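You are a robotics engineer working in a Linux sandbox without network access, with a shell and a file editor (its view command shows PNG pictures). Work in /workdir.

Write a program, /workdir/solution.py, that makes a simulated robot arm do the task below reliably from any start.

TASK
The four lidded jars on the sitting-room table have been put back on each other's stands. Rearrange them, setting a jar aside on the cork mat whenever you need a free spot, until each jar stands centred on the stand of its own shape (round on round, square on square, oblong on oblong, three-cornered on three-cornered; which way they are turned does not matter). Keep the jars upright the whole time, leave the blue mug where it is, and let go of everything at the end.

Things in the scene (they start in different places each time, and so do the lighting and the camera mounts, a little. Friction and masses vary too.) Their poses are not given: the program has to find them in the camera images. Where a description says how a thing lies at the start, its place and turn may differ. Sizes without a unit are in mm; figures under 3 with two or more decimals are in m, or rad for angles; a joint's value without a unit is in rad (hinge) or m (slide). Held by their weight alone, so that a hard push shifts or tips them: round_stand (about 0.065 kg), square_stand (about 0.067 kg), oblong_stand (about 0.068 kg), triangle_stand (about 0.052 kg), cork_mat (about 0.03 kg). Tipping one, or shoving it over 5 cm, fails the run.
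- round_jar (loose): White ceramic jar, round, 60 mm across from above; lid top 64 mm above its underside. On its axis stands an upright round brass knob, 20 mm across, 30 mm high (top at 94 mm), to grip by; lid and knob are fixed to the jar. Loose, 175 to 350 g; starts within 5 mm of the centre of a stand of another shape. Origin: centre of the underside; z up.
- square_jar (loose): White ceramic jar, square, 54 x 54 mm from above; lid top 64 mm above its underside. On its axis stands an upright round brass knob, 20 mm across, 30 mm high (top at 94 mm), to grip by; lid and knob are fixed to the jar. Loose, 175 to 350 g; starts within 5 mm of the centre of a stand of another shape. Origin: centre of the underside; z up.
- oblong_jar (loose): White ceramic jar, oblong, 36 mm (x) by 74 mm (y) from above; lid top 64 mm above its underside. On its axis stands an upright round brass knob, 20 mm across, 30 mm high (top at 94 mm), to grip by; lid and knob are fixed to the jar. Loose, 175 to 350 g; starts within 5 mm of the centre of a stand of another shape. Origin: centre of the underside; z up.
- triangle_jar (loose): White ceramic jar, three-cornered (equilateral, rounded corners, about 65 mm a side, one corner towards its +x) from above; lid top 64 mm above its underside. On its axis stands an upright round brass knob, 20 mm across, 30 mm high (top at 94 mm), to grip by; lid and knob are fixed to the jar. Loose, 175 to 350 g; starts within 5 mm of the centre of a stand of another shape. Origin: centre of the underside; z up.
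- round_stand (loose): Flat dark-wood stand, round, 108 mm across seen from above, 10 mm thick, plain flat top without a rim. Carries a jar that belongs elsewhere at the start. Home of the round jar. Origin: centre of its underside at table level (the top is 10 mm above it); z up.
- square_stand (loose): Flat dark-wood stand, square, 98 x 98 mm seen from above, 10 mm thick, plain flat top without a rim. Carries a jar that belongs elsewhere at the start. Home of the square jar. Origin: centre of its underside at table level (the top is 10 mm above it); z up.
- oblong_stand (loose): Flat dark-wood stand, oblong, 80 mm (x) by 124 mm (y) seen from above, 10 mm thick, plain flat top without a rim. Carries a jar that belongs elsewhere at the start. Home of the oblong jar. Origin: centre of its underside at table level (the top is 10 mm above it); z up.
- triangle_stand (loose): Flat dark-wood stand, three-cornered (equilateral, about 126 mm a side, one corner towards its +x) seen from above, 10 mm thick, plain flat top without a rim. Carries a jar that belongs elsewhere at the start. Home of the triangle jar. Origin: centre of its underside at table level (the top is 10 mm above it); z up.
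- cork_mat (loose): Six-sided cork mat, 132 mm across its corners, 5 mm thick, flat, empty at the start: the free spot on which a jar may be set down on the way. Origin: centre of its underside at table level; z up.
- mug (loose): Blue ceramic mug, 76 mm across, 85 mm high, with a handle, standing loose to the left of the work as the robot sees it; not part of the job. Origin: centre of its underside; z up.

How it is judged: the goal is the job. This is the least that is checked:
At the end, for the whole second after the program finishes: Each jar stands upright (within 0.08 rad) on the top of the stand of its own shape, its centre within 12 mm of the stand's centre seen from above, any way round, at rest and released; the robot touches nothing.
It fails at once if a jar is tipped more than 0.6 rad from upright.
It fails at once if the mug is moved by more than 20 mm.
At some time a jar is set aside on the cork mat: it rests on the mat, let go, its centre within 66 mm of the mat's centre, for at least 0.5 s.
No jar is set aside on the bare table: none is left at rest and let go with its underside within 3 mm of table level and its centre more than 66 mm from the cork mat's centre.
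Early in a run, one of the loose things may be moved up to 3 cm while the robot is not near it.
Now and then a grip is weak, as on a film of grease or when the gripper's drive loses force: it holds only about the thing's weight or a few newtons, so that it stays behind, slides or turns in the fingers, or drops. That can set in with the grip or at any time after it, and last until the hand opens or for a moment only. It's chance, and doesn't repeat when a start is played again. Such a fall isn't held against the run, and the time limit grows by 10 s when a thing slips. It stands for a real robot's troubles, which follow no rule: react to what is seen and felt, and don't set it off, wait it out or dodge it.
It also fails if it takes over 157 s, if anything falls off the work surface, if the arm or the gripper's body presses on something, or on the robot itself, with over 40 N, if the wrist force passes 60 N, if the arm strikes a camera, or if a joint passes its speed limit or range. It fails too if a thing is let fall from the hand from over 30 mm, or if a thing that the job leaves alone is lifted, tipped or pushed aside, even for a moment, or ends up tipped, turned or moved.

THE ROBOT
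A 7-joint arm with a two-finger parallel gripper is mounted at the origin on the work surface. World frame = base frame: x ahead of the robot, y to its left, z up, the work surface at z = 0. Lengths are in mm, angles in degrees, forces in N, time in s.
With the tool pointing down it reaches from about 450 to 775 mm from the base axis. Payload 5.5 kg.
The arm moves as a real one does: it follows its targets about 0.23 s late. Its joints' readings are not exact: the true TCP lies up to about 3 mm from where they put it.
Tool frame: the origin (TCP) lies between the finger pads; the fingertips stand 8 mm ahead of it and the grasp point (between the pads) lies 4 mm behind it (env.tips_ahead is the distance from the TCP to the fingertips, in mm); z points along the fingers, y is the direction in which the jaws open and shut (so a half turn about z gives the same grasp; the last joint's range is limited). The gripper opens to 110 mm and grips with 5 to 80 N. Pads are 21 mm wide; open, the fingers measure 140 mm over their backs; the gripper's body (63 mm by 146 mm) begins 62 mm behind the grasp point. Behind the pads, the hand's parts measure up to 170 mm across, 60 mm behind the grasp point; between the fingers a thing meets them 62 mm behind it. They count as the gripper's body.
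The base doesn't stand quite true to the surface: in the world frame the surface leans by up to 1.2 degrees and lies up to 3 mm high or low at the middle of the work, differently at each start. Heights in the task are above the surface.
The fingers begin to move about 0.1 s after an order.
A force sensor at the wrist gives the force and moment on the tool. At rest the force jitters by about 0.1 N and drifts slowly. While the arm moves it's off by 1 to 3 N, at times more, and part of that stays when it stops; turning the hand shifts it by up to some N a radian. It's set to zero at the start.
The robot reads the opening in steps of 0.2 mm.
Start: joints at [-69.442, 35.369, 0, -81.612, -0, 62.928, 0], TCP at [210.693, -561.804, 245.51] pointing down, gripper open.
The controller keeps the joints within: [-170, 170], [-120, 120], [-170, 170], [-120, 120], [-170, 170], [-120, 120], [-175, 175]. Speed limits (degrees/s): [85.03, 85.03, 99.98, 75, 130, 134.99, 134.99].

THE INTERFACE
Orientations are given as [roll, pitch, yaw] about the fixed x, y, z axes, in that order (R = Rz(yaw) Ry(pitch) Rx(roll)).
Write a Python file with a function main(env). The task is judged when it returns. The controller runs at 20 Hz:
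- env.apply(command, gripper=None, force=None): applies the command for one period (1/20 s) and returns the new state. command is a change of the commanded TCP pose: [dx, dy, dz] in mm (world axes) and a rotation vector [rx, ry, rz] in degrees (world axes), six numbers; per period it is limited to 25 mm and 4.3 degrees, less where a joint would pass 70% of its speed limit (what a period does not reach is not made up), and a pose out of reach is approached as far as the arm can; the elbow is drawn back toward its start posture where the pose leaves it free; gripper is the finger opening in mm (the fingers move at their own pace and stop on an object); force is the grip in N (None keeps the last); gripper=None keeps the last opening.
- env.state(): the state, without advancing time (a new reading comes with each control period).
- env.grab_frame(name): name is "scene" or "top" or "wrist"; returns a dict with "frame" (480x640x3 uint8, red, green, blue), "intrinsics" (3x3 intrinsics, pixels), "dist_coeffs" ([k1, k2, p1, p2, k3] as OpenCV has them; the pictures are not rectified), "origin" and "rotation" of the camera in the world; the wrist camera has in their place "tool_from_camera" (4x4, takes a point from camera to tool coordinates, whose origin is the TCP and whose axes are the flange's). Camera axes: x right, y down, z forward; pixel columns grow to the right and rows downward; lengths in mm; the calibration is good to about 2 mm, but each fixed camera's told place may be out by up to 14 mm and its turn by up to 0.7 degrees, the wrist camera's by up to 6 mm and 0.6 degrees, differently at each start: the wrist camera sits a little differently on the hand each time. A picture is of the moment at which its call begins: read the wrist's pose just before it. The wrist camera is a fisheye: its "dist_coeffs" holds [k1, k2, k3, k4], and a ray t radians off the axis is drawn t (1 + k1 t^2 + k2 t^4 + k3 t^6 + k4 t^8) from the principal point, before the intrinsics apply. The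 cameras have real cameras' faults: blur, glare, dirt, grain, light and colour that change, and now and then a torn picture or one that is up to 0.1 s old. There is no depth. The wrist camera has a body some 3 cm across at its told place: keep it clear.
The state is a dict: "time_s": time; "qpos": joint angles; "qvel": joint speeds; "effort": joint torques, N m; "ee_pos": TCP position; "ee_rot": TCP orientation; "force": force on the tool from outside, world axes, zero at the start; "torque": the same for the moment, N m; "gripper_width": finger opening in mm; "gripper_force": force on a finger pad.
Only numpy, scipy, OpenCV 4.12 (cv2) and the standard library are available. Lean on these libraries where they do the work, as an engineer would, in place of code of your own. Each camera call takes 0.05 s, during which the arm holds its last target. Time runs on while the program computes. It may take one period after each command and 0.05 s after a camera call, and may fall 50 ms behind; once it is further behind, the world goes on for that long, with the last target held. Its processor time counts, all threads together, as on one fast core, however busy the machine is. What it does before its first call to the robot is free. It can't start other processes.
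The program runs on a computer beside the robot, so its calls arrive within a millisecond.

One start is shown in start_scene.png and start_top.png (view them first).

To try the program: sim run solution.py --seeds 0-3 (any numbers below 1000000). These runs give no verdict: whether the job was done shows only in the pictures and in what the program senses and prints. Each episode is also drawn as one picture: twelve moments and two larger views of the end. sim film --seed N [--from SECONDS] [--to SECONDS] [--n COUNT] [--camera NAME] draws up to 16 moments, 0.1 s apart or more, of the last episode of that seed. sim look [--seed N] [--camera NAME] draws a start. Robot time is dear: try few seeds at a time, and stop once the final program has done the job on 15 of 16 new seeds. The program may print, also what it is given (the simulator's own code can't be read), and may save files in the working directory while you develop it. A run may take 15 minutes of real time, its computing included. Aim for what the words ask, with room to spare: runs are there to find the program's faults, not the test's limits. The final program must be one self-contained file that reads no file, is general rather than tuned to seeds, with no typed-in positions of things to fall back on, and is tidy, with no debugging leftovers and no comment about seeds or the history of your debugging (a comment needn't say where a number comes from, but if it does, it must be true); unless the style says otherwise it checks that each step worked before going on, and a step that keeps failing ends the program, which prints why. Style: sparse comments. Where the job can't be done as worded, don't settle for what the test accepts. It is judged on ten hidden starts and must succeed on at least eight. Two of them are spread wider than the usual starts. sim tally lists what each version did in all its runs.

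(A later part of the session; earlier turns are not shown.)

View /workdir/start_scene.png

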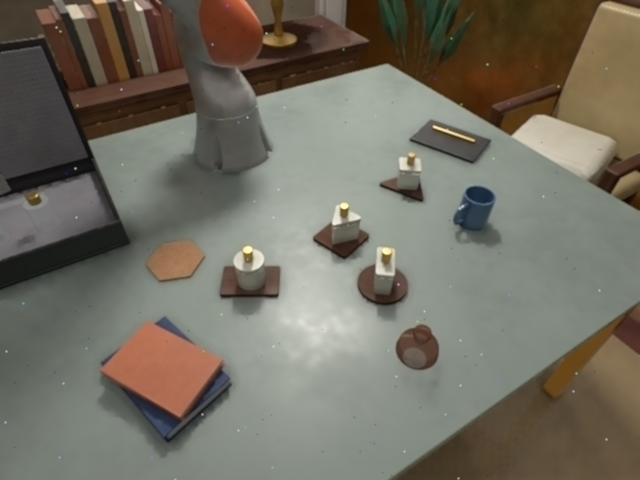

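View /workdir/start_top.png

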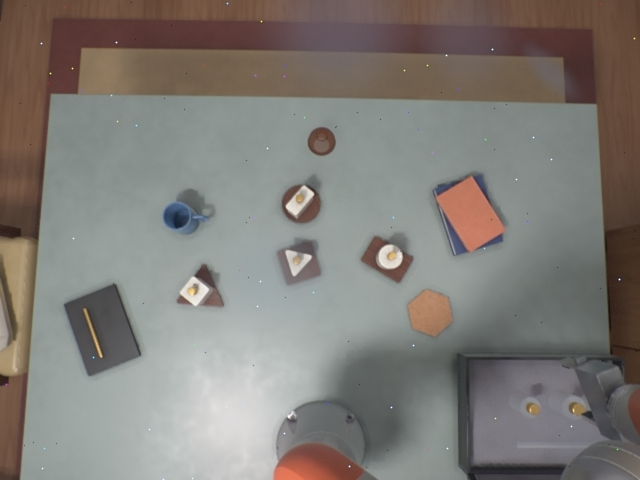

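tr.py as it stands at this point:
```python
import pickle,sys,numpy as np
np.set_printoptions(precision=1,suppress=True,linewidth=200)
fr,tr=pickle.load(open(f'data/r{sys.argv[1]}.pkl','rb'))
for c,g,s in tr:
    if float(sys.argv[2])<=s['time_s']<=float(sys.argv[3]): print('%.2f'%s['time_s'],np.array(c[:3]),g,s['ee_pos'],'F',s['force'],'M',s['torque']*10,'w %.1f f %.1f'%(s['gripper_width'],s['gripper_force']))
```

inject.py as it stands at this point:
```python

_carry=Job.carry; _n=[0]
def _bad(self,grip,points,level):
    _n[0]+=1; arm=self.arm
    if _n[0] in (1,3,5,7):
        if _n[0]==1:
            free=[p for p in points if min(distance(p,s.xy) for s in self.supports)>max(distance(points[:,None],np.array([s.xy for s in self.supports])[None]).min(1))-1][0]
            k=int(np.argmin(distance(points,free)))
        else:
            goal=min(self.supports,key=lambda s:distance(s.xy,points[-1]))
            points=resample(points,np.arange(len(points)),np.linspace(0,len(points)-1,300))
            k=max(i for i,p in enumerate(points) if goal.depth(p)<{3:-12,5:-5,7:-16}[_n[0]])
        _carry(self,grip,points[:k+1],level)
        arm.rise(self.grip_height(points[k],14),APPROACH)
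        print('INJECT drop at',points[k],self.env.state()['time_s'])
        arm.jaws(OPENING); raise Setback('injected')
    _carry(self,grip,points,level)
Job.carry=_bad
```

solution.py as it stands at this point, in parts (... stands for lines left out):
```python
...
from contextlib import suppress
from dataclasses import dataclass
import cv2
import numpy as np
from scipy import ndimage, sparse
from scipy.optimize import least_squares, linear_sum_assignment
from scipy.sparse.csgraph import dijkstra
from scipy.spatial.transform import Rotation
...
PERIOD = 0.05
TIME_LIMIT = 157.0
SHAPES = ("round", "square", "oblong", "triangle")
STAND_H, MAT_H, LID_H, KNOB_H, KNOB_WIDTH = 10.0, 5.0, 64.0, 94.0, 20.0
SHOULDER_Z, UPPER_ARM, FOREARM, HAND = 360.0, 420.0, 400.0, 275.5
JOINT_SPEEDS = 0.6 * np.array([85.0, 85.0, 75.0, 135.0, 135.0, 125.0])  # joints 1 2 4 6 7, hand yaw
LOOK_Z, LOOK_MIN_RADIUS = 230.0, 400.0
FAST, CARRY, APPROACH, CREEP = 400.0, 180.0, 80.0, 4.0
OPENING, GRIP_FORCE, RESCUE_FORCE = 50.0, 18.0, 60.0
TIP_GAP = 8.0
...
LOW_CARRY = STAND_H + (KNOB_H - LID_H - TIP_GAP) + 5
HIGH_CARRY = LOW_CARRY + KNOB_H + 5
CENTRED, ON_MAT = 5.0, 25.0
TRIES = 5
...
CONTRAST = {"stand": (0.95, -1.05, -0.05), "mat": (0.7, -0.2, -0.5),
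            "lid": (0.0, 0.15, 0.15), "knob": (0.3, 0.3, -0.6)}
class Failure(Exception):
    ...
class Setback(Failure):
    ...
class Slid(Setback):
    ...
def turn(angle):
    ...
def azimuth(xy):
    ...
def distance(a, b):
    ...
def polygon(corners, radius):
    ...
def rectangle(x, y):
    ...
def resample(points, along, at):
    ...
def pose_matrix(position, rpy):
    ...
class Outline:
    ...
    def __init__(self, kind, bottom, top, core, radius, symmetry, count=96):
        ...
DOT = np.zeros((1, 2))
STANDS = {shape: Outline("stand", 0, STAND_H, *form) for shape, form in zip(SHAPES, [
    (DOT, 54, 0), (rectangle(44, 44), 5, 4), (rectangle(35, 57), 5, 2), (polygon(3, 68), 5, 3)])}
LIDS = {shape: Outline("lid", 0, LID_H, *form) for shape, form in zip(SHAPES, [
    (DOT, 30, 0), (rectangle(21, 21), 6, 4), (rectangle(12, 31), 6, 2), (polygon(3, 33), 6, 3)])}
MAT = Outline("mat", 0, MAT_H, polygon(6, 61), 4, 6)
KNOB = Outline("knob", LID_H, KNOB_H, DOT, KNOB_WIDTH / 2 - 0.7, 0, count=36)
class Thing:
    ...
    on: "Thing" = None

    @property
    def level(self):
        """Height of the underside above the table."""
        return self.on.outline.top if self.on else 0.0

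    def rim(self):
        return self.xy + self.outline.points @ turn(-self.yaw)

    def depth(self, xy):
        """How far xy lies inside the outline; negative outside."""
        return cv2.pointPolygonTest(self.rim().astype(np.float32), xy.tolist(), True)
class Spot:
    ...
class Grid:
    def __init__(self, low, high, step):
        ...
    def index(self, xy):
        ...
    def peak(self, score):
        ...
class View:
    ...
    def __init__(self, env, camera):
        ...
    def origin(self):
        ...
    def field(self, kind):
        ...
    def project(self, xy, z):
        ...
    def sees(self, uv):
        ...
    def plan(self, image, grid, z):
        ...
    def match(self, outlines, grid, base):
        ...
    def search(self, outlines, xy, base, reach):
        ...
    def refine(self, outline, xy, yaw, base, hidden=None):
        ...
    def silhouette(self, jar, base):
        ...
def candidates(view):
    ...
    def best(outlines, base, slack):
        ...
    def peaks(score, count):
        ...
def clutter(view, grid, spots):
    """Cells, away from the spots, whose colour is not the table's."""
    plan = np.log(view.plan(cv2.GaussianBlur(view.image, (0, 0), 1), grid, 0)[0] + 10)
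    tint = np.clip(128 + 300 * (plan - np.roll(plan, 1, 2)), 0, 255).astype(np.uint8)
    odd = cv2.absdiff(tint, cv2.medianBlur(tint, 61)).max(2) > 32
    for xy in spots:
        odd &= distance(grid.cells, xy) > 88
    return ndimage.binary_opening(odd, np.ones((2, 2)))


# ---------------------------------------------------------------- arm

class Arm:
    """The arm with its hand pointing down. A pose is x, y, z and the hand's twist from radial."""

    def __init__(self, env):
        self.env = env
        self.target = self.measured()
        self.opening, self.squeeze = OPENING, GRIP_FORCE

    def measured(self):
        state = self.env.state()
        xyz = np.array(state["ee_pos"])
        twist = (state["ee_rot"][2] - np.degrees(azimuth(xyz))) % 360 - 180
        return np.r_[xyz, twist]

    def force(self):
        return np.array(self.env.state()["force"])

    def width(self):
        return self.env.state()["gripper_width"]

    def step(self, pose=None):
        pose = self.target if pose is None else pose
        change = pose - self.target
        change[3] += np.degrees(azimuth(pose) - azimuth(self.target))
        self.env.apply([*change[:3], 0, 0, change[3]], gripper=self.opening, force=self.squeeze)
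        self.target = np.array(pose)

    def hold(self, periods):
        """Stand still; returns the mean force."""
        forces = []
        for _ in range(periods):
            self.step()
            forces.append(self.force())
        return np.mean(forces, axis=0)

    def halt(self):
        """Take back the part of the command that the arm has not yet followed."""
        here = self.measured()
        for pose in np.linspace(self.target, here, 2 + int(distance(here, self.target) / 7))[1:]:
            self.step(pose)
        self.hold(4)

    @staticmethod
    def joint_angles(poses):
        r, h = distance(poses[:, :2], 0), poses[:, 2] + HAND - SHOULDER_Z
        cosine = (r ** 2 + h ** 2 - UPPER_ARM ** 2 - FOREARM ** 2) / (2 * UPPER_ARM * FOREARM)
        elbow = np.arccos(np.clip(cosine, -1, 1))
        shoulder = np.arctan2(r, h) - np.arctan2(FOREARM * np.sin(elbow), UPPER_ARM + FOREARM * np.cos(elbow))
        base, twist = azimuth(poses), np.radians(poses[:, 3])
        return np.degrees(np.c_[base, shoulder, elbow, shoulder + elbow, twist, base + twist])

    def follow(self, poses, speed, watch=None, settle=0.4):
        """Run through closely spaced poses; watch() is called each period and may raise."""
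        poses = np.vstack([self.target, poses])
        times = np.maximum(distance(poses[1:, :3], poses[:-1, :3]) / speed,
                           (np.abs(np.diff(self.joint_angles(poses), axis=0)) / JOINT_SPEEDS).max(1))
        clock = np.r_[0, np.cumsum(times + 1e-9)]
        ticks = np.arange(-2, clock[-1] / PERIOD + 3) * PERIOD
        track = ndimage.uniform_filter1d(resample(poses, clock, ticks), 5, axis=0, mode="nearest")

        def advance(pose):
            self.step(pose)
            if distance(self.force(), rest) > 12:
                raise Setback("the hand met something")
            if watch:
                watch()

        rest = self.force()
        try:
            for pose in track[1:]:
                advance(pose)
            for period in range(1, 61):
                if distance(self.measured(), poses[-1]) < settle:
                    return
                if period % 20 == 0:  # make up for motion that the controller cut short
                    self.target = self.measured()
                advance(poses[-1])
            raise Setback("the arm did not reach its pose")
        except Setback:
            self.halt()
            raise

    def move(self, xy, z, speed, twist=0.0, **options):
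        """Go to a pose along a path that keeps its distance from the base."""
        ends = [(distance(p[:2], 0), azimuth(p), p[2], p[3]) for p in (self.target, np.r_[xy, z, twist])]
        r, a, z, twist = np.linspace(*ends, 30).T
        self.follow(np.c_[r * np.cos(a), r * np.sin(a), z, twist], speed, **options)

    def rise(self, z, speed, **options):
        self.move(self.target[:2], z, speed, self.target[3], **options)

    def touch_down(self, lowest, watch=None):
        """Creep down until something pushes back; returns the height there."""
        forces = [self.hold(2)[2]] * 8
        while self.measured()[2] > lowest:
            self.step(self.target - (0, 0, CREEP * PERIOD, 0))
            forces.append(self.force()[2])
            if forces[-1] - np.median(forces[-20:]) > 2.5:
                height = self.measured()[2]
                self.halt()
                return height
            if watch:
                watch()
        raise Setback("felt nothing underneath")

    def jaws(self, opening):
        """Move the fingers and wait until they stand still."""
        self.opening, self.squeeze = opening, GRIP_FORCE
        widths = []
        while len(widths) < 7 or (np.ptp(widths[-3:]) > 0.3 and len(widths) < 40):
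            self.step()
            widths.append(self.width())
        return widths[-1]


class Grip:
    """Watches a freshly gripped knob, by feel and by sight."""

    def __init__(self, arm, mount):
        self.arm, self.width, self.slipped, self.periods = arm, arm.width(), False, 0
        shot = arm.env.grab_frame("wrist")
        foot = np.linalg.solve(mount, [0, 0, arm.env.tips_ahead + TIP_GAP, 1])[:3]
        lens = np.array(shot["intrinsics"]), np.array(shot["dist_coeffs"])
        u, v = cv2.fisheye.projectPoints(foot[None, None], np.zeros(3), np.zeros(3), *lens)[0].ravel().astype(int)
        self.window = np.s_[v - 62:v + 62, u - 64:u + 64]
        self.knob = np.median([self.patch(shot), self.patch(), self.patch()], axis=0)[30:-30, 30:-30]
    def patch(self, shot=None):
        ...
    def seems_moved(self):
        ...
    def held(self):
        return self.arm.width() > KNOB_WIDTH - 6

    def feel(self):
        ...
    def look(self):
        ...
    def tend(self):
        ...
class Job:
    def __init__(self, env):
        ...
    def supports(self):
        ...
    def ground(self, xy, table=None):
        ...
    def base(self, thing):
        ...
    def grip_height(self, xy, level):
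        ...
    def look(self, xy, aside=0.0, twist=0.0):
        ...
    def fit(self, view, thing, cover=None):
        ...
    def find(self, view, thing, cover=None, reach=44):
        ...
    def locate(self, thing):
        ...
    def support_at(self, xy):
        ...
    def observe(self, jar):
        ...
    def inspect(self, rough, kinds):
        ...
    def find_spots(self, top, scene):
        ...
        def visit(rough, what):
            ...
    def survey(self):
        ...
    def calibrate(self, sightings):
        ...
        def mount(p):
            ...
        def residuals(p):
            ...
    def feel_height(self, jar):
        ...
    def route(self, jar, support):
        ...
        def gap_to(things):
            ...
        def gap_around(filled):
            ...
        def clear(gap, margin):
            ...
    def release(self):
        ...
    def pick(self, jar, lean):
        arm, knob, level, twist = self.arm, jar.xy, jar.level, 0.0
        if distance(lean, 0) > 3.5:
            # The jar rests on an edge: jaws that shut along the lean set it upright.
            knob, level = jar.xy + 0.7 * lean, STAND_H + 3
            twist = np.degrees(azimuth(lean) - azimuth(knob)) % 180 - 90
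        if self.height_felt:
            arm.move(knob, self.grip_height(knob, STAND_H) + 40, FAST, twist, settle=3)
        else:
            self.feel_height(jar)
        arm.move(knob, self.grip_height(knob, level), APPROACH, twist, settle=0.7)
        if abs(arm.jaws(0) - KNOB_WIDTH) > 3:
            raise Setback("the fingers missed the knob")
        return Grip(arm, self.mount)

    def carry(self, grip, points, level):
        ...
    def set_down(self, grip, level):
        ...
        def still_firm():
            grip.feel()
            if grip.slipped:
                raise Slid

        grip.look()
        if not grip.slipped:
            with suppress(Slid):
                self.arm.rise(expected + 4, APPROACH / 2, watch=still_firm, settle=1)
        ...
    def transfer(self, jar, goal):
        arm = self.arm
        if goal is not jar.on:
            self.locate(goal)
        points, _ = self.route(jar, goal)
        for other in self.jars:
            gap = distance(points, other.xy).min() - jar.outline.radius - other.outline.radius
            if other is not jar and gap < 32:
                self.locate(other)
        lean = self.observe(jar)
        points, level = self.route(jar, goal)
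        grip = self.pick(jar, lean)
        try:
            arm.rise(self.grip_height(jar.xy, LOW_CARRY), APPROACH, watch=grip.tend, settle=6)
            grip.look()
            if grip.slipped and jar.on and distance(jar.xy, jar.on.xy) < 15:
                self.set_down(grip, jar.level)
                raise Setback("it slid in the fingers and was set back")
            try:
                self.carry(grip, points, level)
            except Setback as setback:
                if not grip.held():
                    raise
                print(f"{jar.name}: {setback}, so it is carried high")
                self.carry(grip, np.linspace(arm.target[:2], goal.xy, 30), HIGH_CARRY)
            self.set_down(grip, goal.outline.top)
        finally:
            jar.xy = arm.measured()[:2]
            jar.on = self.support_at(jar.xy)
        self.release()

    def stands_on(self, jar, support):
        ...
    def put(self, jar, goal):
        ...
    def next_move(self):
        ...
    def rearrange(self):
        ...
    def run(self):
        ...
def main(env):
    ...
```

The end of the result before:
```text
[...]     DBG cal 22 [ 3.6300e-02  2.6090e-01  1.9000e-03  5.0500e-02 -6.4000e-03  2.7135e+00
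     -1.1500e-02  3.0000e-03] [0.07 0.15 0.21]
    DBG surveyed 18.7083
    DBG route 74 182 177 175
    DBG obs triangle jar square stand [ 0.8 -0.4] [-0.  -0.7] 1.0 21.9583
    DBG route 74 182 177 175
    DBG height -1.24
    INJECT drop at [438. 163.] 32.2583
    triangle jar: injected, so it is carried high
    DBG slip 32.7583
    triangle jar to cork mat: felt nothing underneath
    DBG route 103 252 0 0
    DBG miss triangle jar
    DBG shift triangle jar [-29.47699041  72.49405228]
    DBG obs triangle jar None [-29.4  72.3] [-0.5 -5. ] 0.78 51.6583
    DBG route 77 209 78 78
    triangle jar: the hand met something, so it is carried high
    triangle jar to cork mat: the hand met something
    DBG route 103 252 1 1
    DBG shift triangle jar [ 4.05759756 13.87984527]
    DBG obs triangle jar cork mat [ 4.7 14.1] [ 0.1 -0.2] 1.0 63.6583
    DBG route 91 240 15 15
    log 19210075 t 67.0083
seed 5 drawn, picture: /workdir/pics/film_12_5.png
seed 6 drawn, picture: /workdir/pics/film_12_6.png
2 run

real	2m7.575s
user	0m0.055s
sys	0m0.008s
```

```bash
cd /workdir; python3 tr.py 19210075 52.5 60.5 | cut -c1-130 | awk 'NR%2==0'; sim film --seed 6 --from 51.5 --to 62 --n 16 --camera wrist
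```

View /workdir/pics/part_3_6.png

```text
52.56 [0. 0. 0.] 50.0 [431.4 155.3 138. ] F [-0.4 -0.4 -0.2] M [-0.  -0.   0.2] w 50.0 f 0.0
52.66 [0. 0. 0.] 50.0 [433.3 154.3 135.4] F [-1.3  0.1 -0. ] M [0.1 0.1 0.3] w 50.0 f 0.0
52.76 [ 0.   0.  -1.6] 50.0 [434.2 153.8 134.3] F [-0.6 -0.   0.1] M [0.1 0.3 0.3] w 50.0 f 0.0
52.86 [ 0.   0.  -3.2] 50.0 [434.6 153.6 132.9] F [-1.1  0.2  0.7] M [0.1 0.3 0.3] w 50.0 f 0.0
52.96 [ 0.  0. -4.] 50.0 [434.8 153.5 129.9] F [-0.8  0.1  0.8] M [0.1 0.3 0.3] w 50.0 f 0.0
53.06 [ 0.  0. -4.] 50.0 [434.9 153.5 124.8] F [-0.4 -0.3  0.2] M [0.1 0.3 0.2] w 50.0 f 0.0
53.16 [ 0.   0.  -3.4] 50.0 [435.  153.5 118.1] F [-0.2  0.1 -0.5] M [-0.   0.3  0.2] w 50.0 f 0.0
53.26 [ 0.   0.  -1.8] 50.0 [435.  153.5 111. ] F [-0.4  0.3  0.2] M [0.1 0.2 0.1] w 50.0 f 0.0
53.36 [ 0.   0.  -0.2] 50.0 [434.9 153.5 104.8] F [-0.8 -0.2 -0.2] M [0.1 0.2 0.3] w 50.0 f 0.0
53.46 [0. 0. 0.] 50.0 [434.9 153.4 100.5] F [-0.9  0.1 -0.4] M [0.1 0.2 0.1] w 50.0 f 0.0
53.56 [0. 0. 0.] 50.0 [434.8 153.4  98.3] F [-1.   0.2  0.3] M [0.2 0.1 0.2] w 50.0 f 0.0
53.66 [0. 0. 0.] 50.0 [434.9 153.4  97.3] F [-0.9  0.2  0.5] M [0.2 0.2 0.2] w 50.0 f 0.0
53.76 [0. 0. 0.] 0 [434.9 153.4  96.8] F [-0.9 -0.1  0.6] M [0.1 0.3 0.2] w 50.0 f 0.0
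53.86 [0. 0. 0.] 0 [434.9 153.4  96.7] F [-0.9 -0.   0.2] M [0.1 0.2 0.2] w 41.0 f 0.0
53.96 [0. 0. 0.] 0 [434.9 153.4  96.5] F [-1.  -0.1 -1.7] M [-0.2  0.6  0.2] w 20.6 f 17.0
54.06 [0. 0. 0.] 0 [434.8 153.4  96.5] F [-0.8  0.1 -1.6] M [-0.1  0.2  0.2] w 20.6 f 17.0
54.31 [0.  0.  1.6] 0 [434.8 153.4  96.5] F [-0.8 -0.  -1.7] M [-0.1  0.3  0.2] w 20.6 f 17.0
54.41 [0.  0.  3.2] 0 [434.8 153.4  97.4] F [-0.7  0.  -2.3] M [-0.1  0.4  0.2] w 20.6 f 17.0
54.51 [0. 0. 4.] 0 [434.8 153.4 100.2] F [-0.4  0.2 -2.5] M [-0.1  0.4  0.2] w 20.6 f 17.0
54.66 [0.  0.  2.4] 0 [434.9 153.4 107.3] F [-1.4 -0.1 -2.1] M [-0.1  0.4  0.2] w 20.6 f 17.0
54.76 [0.  0.  0.8] 0 [434.9 153.4 112.1] F [-1.5  0.1 -1.6] M [-0.1  0.3  0.2] w 20.6 f 17.0
54.86 [0. 0. 0.] 0 [434.9 153.4 116. ] F [-0.9  0.  -1.5] M [-0.2  0.4  0.2] w 20.6 f 17.0
55.06 [ 0.7 -0.8 -0. ] 0 [434.9 153.4 119.5] F [-1.  -0.1 -1.7] M [-0.1  0.5  0.3] w 20.6 f 17.0
55.16 [ 0.7 -0.8 -0. ] 0 [435.3 153.  120. ] F [-1.   0.  -1.8] M [-0.   0.6  0.2] w 20.6 f 17.0
55.26 [ 0.2 -0.5 -0. ] 0 [436.2 152.1 120.3] F [-0.7  0.1 -1.9] M [-0.1  0.5  0.2] w 20.6 f 17.0
55.41 [ 0.   0.  -1.6] 0 [437.5 150.5 120.3] F [-1.  -0.2 -1.6] M [-0.2  0.3  0.2] w 20.6 f 17.0
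55.51 [ 0.   0.  -3.2] 0 [438.1 149.9 119.5] F [-1.   0.2 -1.5] M [-0.2  0.3  0.2] w 20.6 f 17.0
55.61 [ 0.   0.  -3.8] 0 [438.3 149.7 116.7] F [-0.9 -0.5 -1.2] M [-0.1  0.4  0.2] w 20.6 f 17.0
55.71 [ 0.   0.  -2.2] 0 [438.4 149.6 111.7] F [-1.1  0.7 -1.5] M [-0.1  0.4  0.2] w 20.6 f 17.0
55.81 [ 0.   0.  -0.6] 0 [438.4 149.5 106.2] F [-0.9  0.3 -1.6] M [-0.1  0.4  0.3] w 20.6 f 17.0
55.91 [0. 0. 0.] 0 [438.4 149.5 101.9] F [-1.   0.3 -1.9] M [-0.1  0.4  0.3] w 20.6 f 17.0
56.01 [0. 0. 0.] 0 [438.4 149.5  99.6] F [-4.5  1.6 10.7] M [1.6 7.3 0.2] w 20.6 f 17.5
56.11 [0. 0. 0.] 0 [438.3 149.6  98.7] F [-5.6  1.4 14.3] M [2.3 9.5 0.1] w 20.6 f 17.7
56.21 [0. 0. 0.] 0 [438.3 149.6  99. ] F [-3.9  0.8  9.2] M [1.3 6.4 0.1] w 20.6 f 17.4
56.31 [0.  0.  1.8] 0 [438.3 149.6  99.3] F [-3.3  0.7  7.3] M [1.  5.3 0.1] w 20.6 f 17.3
56.41 [0.  0.  5.4] 0 [438.3 149.5 100.1] F [-0.5  0.2 -2.3] M [0.  0.2 0.3] w 20.6 f 17.0
56.51 [0. 0. 9.] 0 [438.2 149.5 104. ] F [-0.9  0.1 -2.5] M [-0.   0.5  0.3] w 20.6 f 17.0
56.66 [0. 0. 9.] 0 [438.5 149.6 118.7] F [-0.4  0.2 -1. ] M [-0.1  0.3  0.2] w 20.6 f 17.0
56.76 [0. 0. 9.] 0 [438.5 149.6 130.1] F [-0.3 -0.5 -2.5] M [-0.2  0.4  0.1] w 20.6 f 17.0
56.86 [0. 0. 9.] 0 [438.6 149.6 144.1] F [ 0.2  0.4 -1.7] M [-0.1  0.4  0.2] w 20.6 f 17.0
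57.01 [0. 0. 9.] 0 [438.8 149.7 168. ] F [ 0.4 -1.  -0.7] M [-0.1  0.3  0.2] w 20.6 f 17.0
57.11 [0. 0. 6.] 0 [438.7 149.7 181.9] F [-1.1 -0.9 -2.2] M [-0.1  0.5  0.2] w 20.6 f 17.0
57.21 [0.  0.  2.4] 0 [438.7 149.6 195.5] F [-1.4  1.  -1.3] M [-0.1  0.4  0.2] w 20.6 f 17.0
57.36 [0. 0. 0.] 0 [438.6 149.6 210.5] F [-0.6 -0.1 -1.4] M [-0.2  0.4  0.2] w 20.6 f 17.0
57.46 [0. 0. 0.] 0 [438.5 149.6 215.3] F [-1.2 -0.1 -1.5] M [-0.1  0.4  0.2] w 20.6 f 17.0
57.56 [ 1.4 -3.3 -0. ] 0 [438.4 149.4 217.6] F [-0.4  0.2 -1.5] M [0.1 0.5 0.2] w 20.6 f 17.0
57.71 [ 2.7 -6.7 -0.1] 0 [439.9 145.8 218.8] F [-1.   0.1 -1.5] M [0.  0.4 0.2] w 20.6 f 17.0
57.81 [ 3.4 -8.3 -0.1] 0 [442.1 140.5 219.1] F [-1.4  1.6 -2.3] M [1.  0.9 0.3] w 20.6 f 17.0
57.91 [ 3.2 -8.  -0.1] 0 [446.2 130.6 219.1] F [-0.6  1.4 -2. ] M [0.6 0.7 0.3] w 20.6 f 17.0
58.06 [ 1.9 -4.6 -0. ] 0 [454.3 111.  219.1] F [-0.3 -1.2 -1.8] M [-1.  -0.   0.2] w 20.6 f 17.0
58.16 [ 0.5 -1.3 -0. ] 0 [458.4 100.6 219. ] F [-0.5 -0.5 -1.9] M [-0.4  0.2  0.3] w 20.6 f 17.0
58.26 [0. 0. 0.] 0 [461.4  92.9 218.9] F [-0.2 -0.6 -1.8] M [-0.7  0.1  0.3] w 20.6 f 17.0
58.41 [0. 0. 0.] 0 [463.6  87.3 218.9] F [-0.6 -0.1 -1.6] M [-0.3  0.2  0.2] w 20.6 f 17.0
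58.51 [ 0.   0.  -1.6] 0 [464.2  85.9 218.8] F [-0.6  0.1 -1.5] M [-0.   0.3  0.3] w 20.6 f 17.0
58.61 [ 0.   0.  -3.2] 0 [464.5  85.2 217.9] F [-0.6  0.3 -1.1] M [-0.1  0.4  0.3] w 20.6 f 17.0
58.76 [ 0.  0. -4.] 0 [464.6  84.8 213.1] F [-1.  -0.2 -1.7] M [-0.1  0.4  0.3] w 20.6 f 17.0
58.86 [ 0.  0. -4.] 0 [464.7  84.7 208.7] F [-0.9 -0.8 -1.4] M [-0.1  0.4  0.2] w 20.6 f 17.0
58.96 [ 0.  0. -4.] 0 [464.7  84.8 202.8] F [-1.  -0.2 -1.2] M [-0.1  0.4  0.2] w 20.6 f 17.0
59.11 [ 0.  0. -4.] 0 [464.7  84.7 192.3] F [-0.6 -0.2 -2.1] M [-0.1  0.4  0.2] w 20.6 f 17.0
59.21 [ 0.  0. -4.] 0 [464.7  84.7 186.2] F [-0.4 -0.  -1.5] M [-0.1  0.4  0.2] w 20.6 f 17.0
59.31 [ 0.  0. -4.] 0 [464.7  84.7 179.4] F [-0.9  0.1 -1.4] M [-0.   0.3  0.2] w 20.6 f 17.0
59.46 [ 0.  0. -4.] 0 [464.7  84.7 168.5] F [-0.7  0.  -1.8] M [-0.1  0.4  0.2] w 20.6 f 17.0
59.56 [ 0.  0. -4.] 0 [464.7  84.7 162.2] F [-1.2  0.  -2.1] M [-0.   0.4  0.2] w 20.6 f 17.0
59.66 [ 0.  0. -4.] 0 [464.7  84.7 155.5] F [-0.1 -0.1 -2.3] M [-0.1  0.5  0.3] w 20.6 f 17.0
59.81 [ 0.  0. -4.] 0 [464.7  84.7 144.5] F [-0.5  0.2 -3. ] M [-0.   0.3  0.2] w 20.6 f 17.0
59.91 [ 0.  0. -3.] 0 [464.7  84.7 138.3] F [-0.8 -0.1 -1.7] M [-0.   0.3  0.2] w 20.6 f 17.0
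60.01 [ 0.   0.  -1.4] 0 [464.7  84.7 132. ] F [-0.2  0.7 -1.6] M [-0.   0.2  0.2] w 20.6 f 17.0
60.16 [0. 0. 0.] 0 [464.6  84.7 124.6] F [-0.9  0.4 -2.1] M [0.  0.3 0.2] w 20.6 f 17.0
60.26 [0. 0. 0.] 0 [464.6  84.7 122.1] F [-0.7  0.1 -1.9] M [-0.   0.3  0.2] w 20.6 f 17.0
60.41 [ 0.   0.  -0.8] 0 [464.6  84.7 120.5] F [-0.7  0.1 -1.9] M [-0.   0.4  0.2] w 20.6 f 17.0
picture: /workdir/pics/part_3_6.png
```

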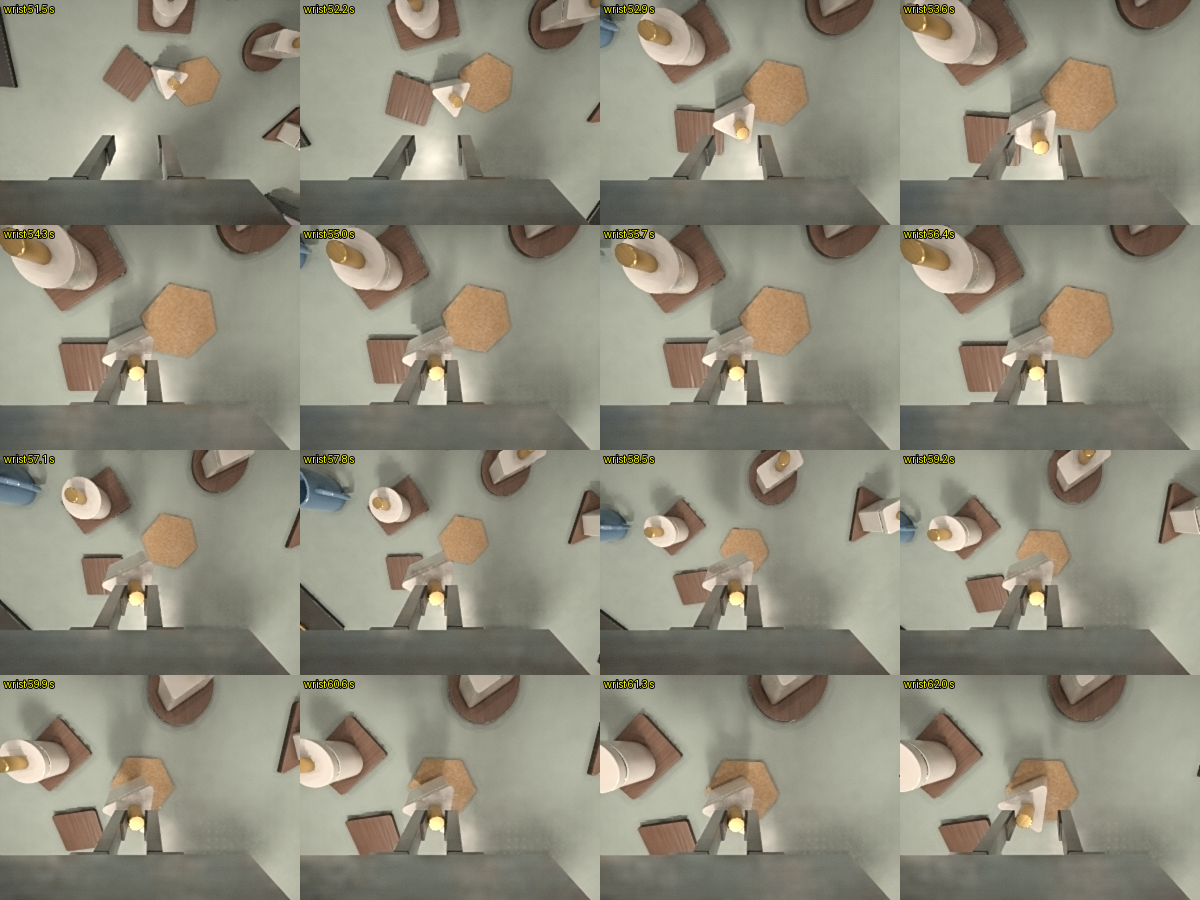

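```bash
cd /workdir; python3 - <<'E'
s=open('solution.py').read()
def rep(a,b):
    global s
    assert s.count(a)==1,(s.count(a),a)
    s=s.replace(a,b)
rep('return self.arm.width() > KNOB_WIDTH - 6','return abs(self.arm.width() - KNOB_WIDTH) < 6')
rep('''    """Watches a freshly gripped knob, by feel and by sight."""

    def __init__(self, arm, mount):
        self.arm, self.width, self.slipped, self.periods = arm, arm.width(), False, 0
''','''    """Watches a freshly gripped knob; doubt is how much lower than planned the jar may hang."""

    def __init__(self, arm, mount, doubt):
        self.arm, self.doubt, self.width = arm, doubt, arm.width()
        self.slipped, self.periods = False, 0
''')
rep('''        if distance(lean, 0) > 3.5:
''','''        seated = jar.on is not None and jar.on.depth(jar.xy) > 20
        if not seated and distance(lean, 0) > 3.5:
''')
rep('knob, level = jar.xy + 0.7 * lean, STAND_H + 3','knob, level = jar.xy + 0.7 * lean, STAND_H')
rep('return Grip(arm, self.mount)','return Grip(arm, self.mount, doubt=4 if seated else 18)')
rep('self.arm.rise(expected + 4, APPROACH / 2','self.arm.rise(expected + grip.doubt, APPROACH / 2')
rep('if grip.slipped and jar.on and distance(jar.xy, jar.on.xy) < 15:','if grip.slipped and jar.seated:')
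rep('''        seated = jar.on is not None and jar.on.depth(jar.xy) > 20
        if not seated and''','''        if not jar.seated and''')
rep('doubt=4 if seated else','doubt=4 if jar.seated else')
rep('''    def rim(self):''','''    @property
    def seated(self):
        """Whether it stands well within the edge of a stand or the mat."""
        return self.on is not None and self.on.depth(self.xy) > 20

    def rim(self):''')
open('solution.py','w').write(s)
s=open('inject.py').read()
s=s.replace("k=max(i for i,p in enumerate(points) if goal.depth(p)<{3:-12,5:-5,7:-16}[_n[0]])","k=max([5]+[i for i,p in enumerate(points) if goal.depth(p)<{3:-10,6:-4}[_n[0]]])").replace("(1,3,5,7)","(1,3,6)")
open('inject.py','w').write(s)
E
cat solution.py inject.py wrap.py > dev.py; time sim run dev.py --seeds 5-6 | grep -v 'DBG route'
```

```text
seed 5: ran (123.53 s, 1.28 s of it while the program computed)
  peaks (forces smoothed over 0.04 s; joint_speed as a share of its limit): {'wrist_N': 12.8, 'joint_speed': 0.59}
  printed:
    DBG scores [[0.92, 0.65, 0.98, 0.41], [0.86, 0.5, 0.97, 0.72], [0.79, 0.44, 0.97, 0.76], [0.85, 0.56, 0.97, 0.37]] [[0.98742765]]
    the triangle jar is on the round stand
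    the square jar is on the oblong stand
    the round jar is on the triangle stand
    the oblong jar is on the square stand
    DBG cal 22 [ 3.3755e+00  1.2178e+00 -3.8100e-02  2.3810e-01 -1.0170e+00 -6.8759e+00
      3.4000e-03  1.8400e-02] [0.11 0.2  0.33]
    DBG cal 22 [-2.9900e-02  3.3700e-01 -2.8000e-03  6.4800e-02 -1.3800e-02 -6.9037e+00
      3.5000e-03  1.8300e-02] [0.1  0.21 0.32]
    DBG surveyed 19.3083
    DBG obs triangle jar round stand [ 0.2 -4.4] [-0.8 -0.5] 1.0 23.3583
    DBG height 4.99
    INJECT drop at [ 536. -159.] 32.2083
    triangle jar to cork mat: injected
    DBG shift triangle jar [-1.7137797 -8.2664988]
    DBG obs triangle jar None [74.5 71.2] [-0.7 -0.6] 1.0 36.1083
    DBG place 0.49
    DBG obs triangle jar cork mat [0.4 0.3] [-0.6 -0.3] 1.0 48.8083
    the triangle jar is now on the cork mat
    DBG obs round jar triangle stand [-2.7  0.3] [-0.8 -1. ] 1.0 52.0583
    INJECT drop at [613.         -12.58528428] 58.3583
    round jar to round stand: injected
    DBG shift round jar [ 0.07409285 14.662479  ]
    DBG obs round jar None [ 2.6 80.4] [-0.9  7.7] 0.86 62.0083
    DBG place 9.92
    DBG shift round jar [-0.1369807  -7.76168354]
    DBG obs round jar round stand [ 0.  -7.8] [-0.8 -0.7] 0.94 71.7083
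    round jar to round stand: it is off centre
    DBG obs round jar round stand [-0.  -7.7] [-0.8 -0.6] 1.0 72.5083
    DBG place 0.06
    DBG obs round jar round stand [0.  0.6] [-0.7 -0.6] 1.0 80.8583
    the round jar is now on the round stand
    DBG obs triangle jar cork mat [0.4 0.4] [-0.7 -0.4] 1.0 84.8583
    INJECT drop at [606.06086957 179.49565217] 92.4583
    triangle jar to triangle stand: injected
    DBG shift triangle jar [-46.36866361 -34.36060818]
    DBG miss triangle jar
    DBG miss triangle jar
    DBG miss triangle jar
    DBG miss triangle jar
    triangle jar to triangle stand: cannot see the triangle jar
    DBG miss triangle jar
    DBG miss triangle jar
    DBG miss triangle jar
    DBG miss triangle jar
    DBG miss triangle jar
    triangle jar to triangle stand: cannot see the triangle jar
    DBG miss triangle jar
    DBG miss triangle jar
    DBG miss triangle jar
    DBG miss triangle jar
    DBG miss triangle jar
    triangle jar to triangle stand: cannot see the triangle jar
    DBG miss triangle jar
    DBG miss triangle jar
    DBG miss triangle jar
    DBG miss triangle jar
    DBG miss triangle jar
    triangle jar to triangle stand: cannot see the triangle jar
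    giving up: the triangle jar would not go on the triangle stand: cannot see the triangle jar
    log 19486517 t 121.9583
seed 6: ran (143.17 s, 1.12 s of it while the program computed)
  peaks (forces smoothed over 0.04 s; joint_speed as a share of its limit): {'wrist_N': 18.13, 'joint_speed': 0.58}
  printed:
    DBG scores [[0.77, 0.45, 0.83, 0.64], [0.8, 0.56, 0.93, 0.35], [0.85, 0.53, 0.93, 0.69], [0.88, 0.52, 0.95, 0.4]] [[0.97090054]]
    the square jar is on the triangle stand
    the oblong jar is on the round stand
    the round jar is on the oblong stand
    the triangle jar is on the square stand
    DBG cal 22 [-1.1956e+00  7.7760e-01 -1.1000e-03  1.7650e-01 -5.9310e-01  2.6418e+00
     -1.3100e-02  3.3000e-03] [0.08 0.18 0.26]
    DBG cal 22 [-0.0394  0.2272 -0.009   0.0397 -0.0043  2.6762 -0.0129  0.0032] [0.09 0.17 0.25]
    DBG surveyed 18.7333
    DBG obs triangle jar square stand [ 0.8 -0.4] [ 0.  -0.6] 1.0 21.9833
    DBG height -1.47
    INJECT drop at [438. 163.] 32.3333
    triangle jar to cork mat: injected
    DBG shift triangle jar [-3.46494004 -6.75955305]
    DBG obs triangle jar None [-30.   71.6] [-1.4 -8.2] 0.74 36.0333
    DBG slip 38.9333
    DBG place 11.87
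    DBG shift triangle jar [1.6734314  6.56495355]
    DBG obs triangle jar cork mat [ 0.6 15.6] [-0.1 -0.4] 0.94 48.0833
    the triangle jar is now on the cork mat
    DBG obs square jar triangle stand [-2.4  0.6] [-0.4  0. ] 0.94 52.6333
    INJECT drop at [406.42634633 186.52125824] 62.9333
    square jar to square stand: injected
    DBG shift square jar [ -4.72902872 -17.90883984]
    DBG obs square jar None [  5.4 -81.2] [-1.7 -6.2] 0.56 66.5833
    DBG slip 69.5333
    DBG place 12.24
    DBG obs square jar square stand [-0.4  0.9] [ 0.  -0.6] 1.0 77.4333
    the square jar is now on the square stand
    DBG obs triangle jar cork mat [ 0.6 15.6] [-0.2 -0.4] 1.0 81.3333
    DBG place -0.29
    DBG obs triangle jar triangle stand [0.4 0.2] [-0.4 -0.1] 1.0 92.2333
    the triangle jar is now on the triangle stand
    DBG obs oblong jar round stand [ 1.2 -1.7] [-0.3 -0.5] 1.0 95.4333
    INJECT drop at [514.71906355  30.28093645] 100.7833
    oblong jar to cork mat: injected
    DBG shift oblong jar [ 7.04922295 -2.51482877]
    DBG obs oblong jar None [ 56.2 -47.8] [ 3.7 -2.3] 1.0 104.5333
    DBG place 8.85
    DBG shift oblong jar [-4.81555957  1.32907151]
    DBG obs oblong jar cork mat [-4.9  1.7] [-0.4 -0.6] 1.0 115.2333
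    the oblong jar is now on the cork mat
    DBG obs round jar oblong stand [-0.8 -1.5] [-0.1 -0.6] 1.0 118.3333
    DBG place -0.19
    DBG obs round jar round stand [0.  0.4] [-0.3 -0.3] 1.0 128.5833
    the round jar is now on the round stand
    DBG obs oblong jar cork mat [-4.9  1.6] [-0.2 -0.6] 0.94 131.6833
    DBG place 0.03
    DBG obs oblong jar oblong stand [-0.5  0.5] [-0.2 -0.7] 1.0 141.4833
    the oblong jar is now on the oblong stand
    done: every jar is on its own stand
    log 19532015 t 141.4833
seed 5 drawn, picture: /workdir/pics/film_14_5.png
seed 6 drawn, picture: /workdir/pics/film_14_6.png
2 run

real	4m24.331s
user	0m0.045s
sys	0m0.005s
```

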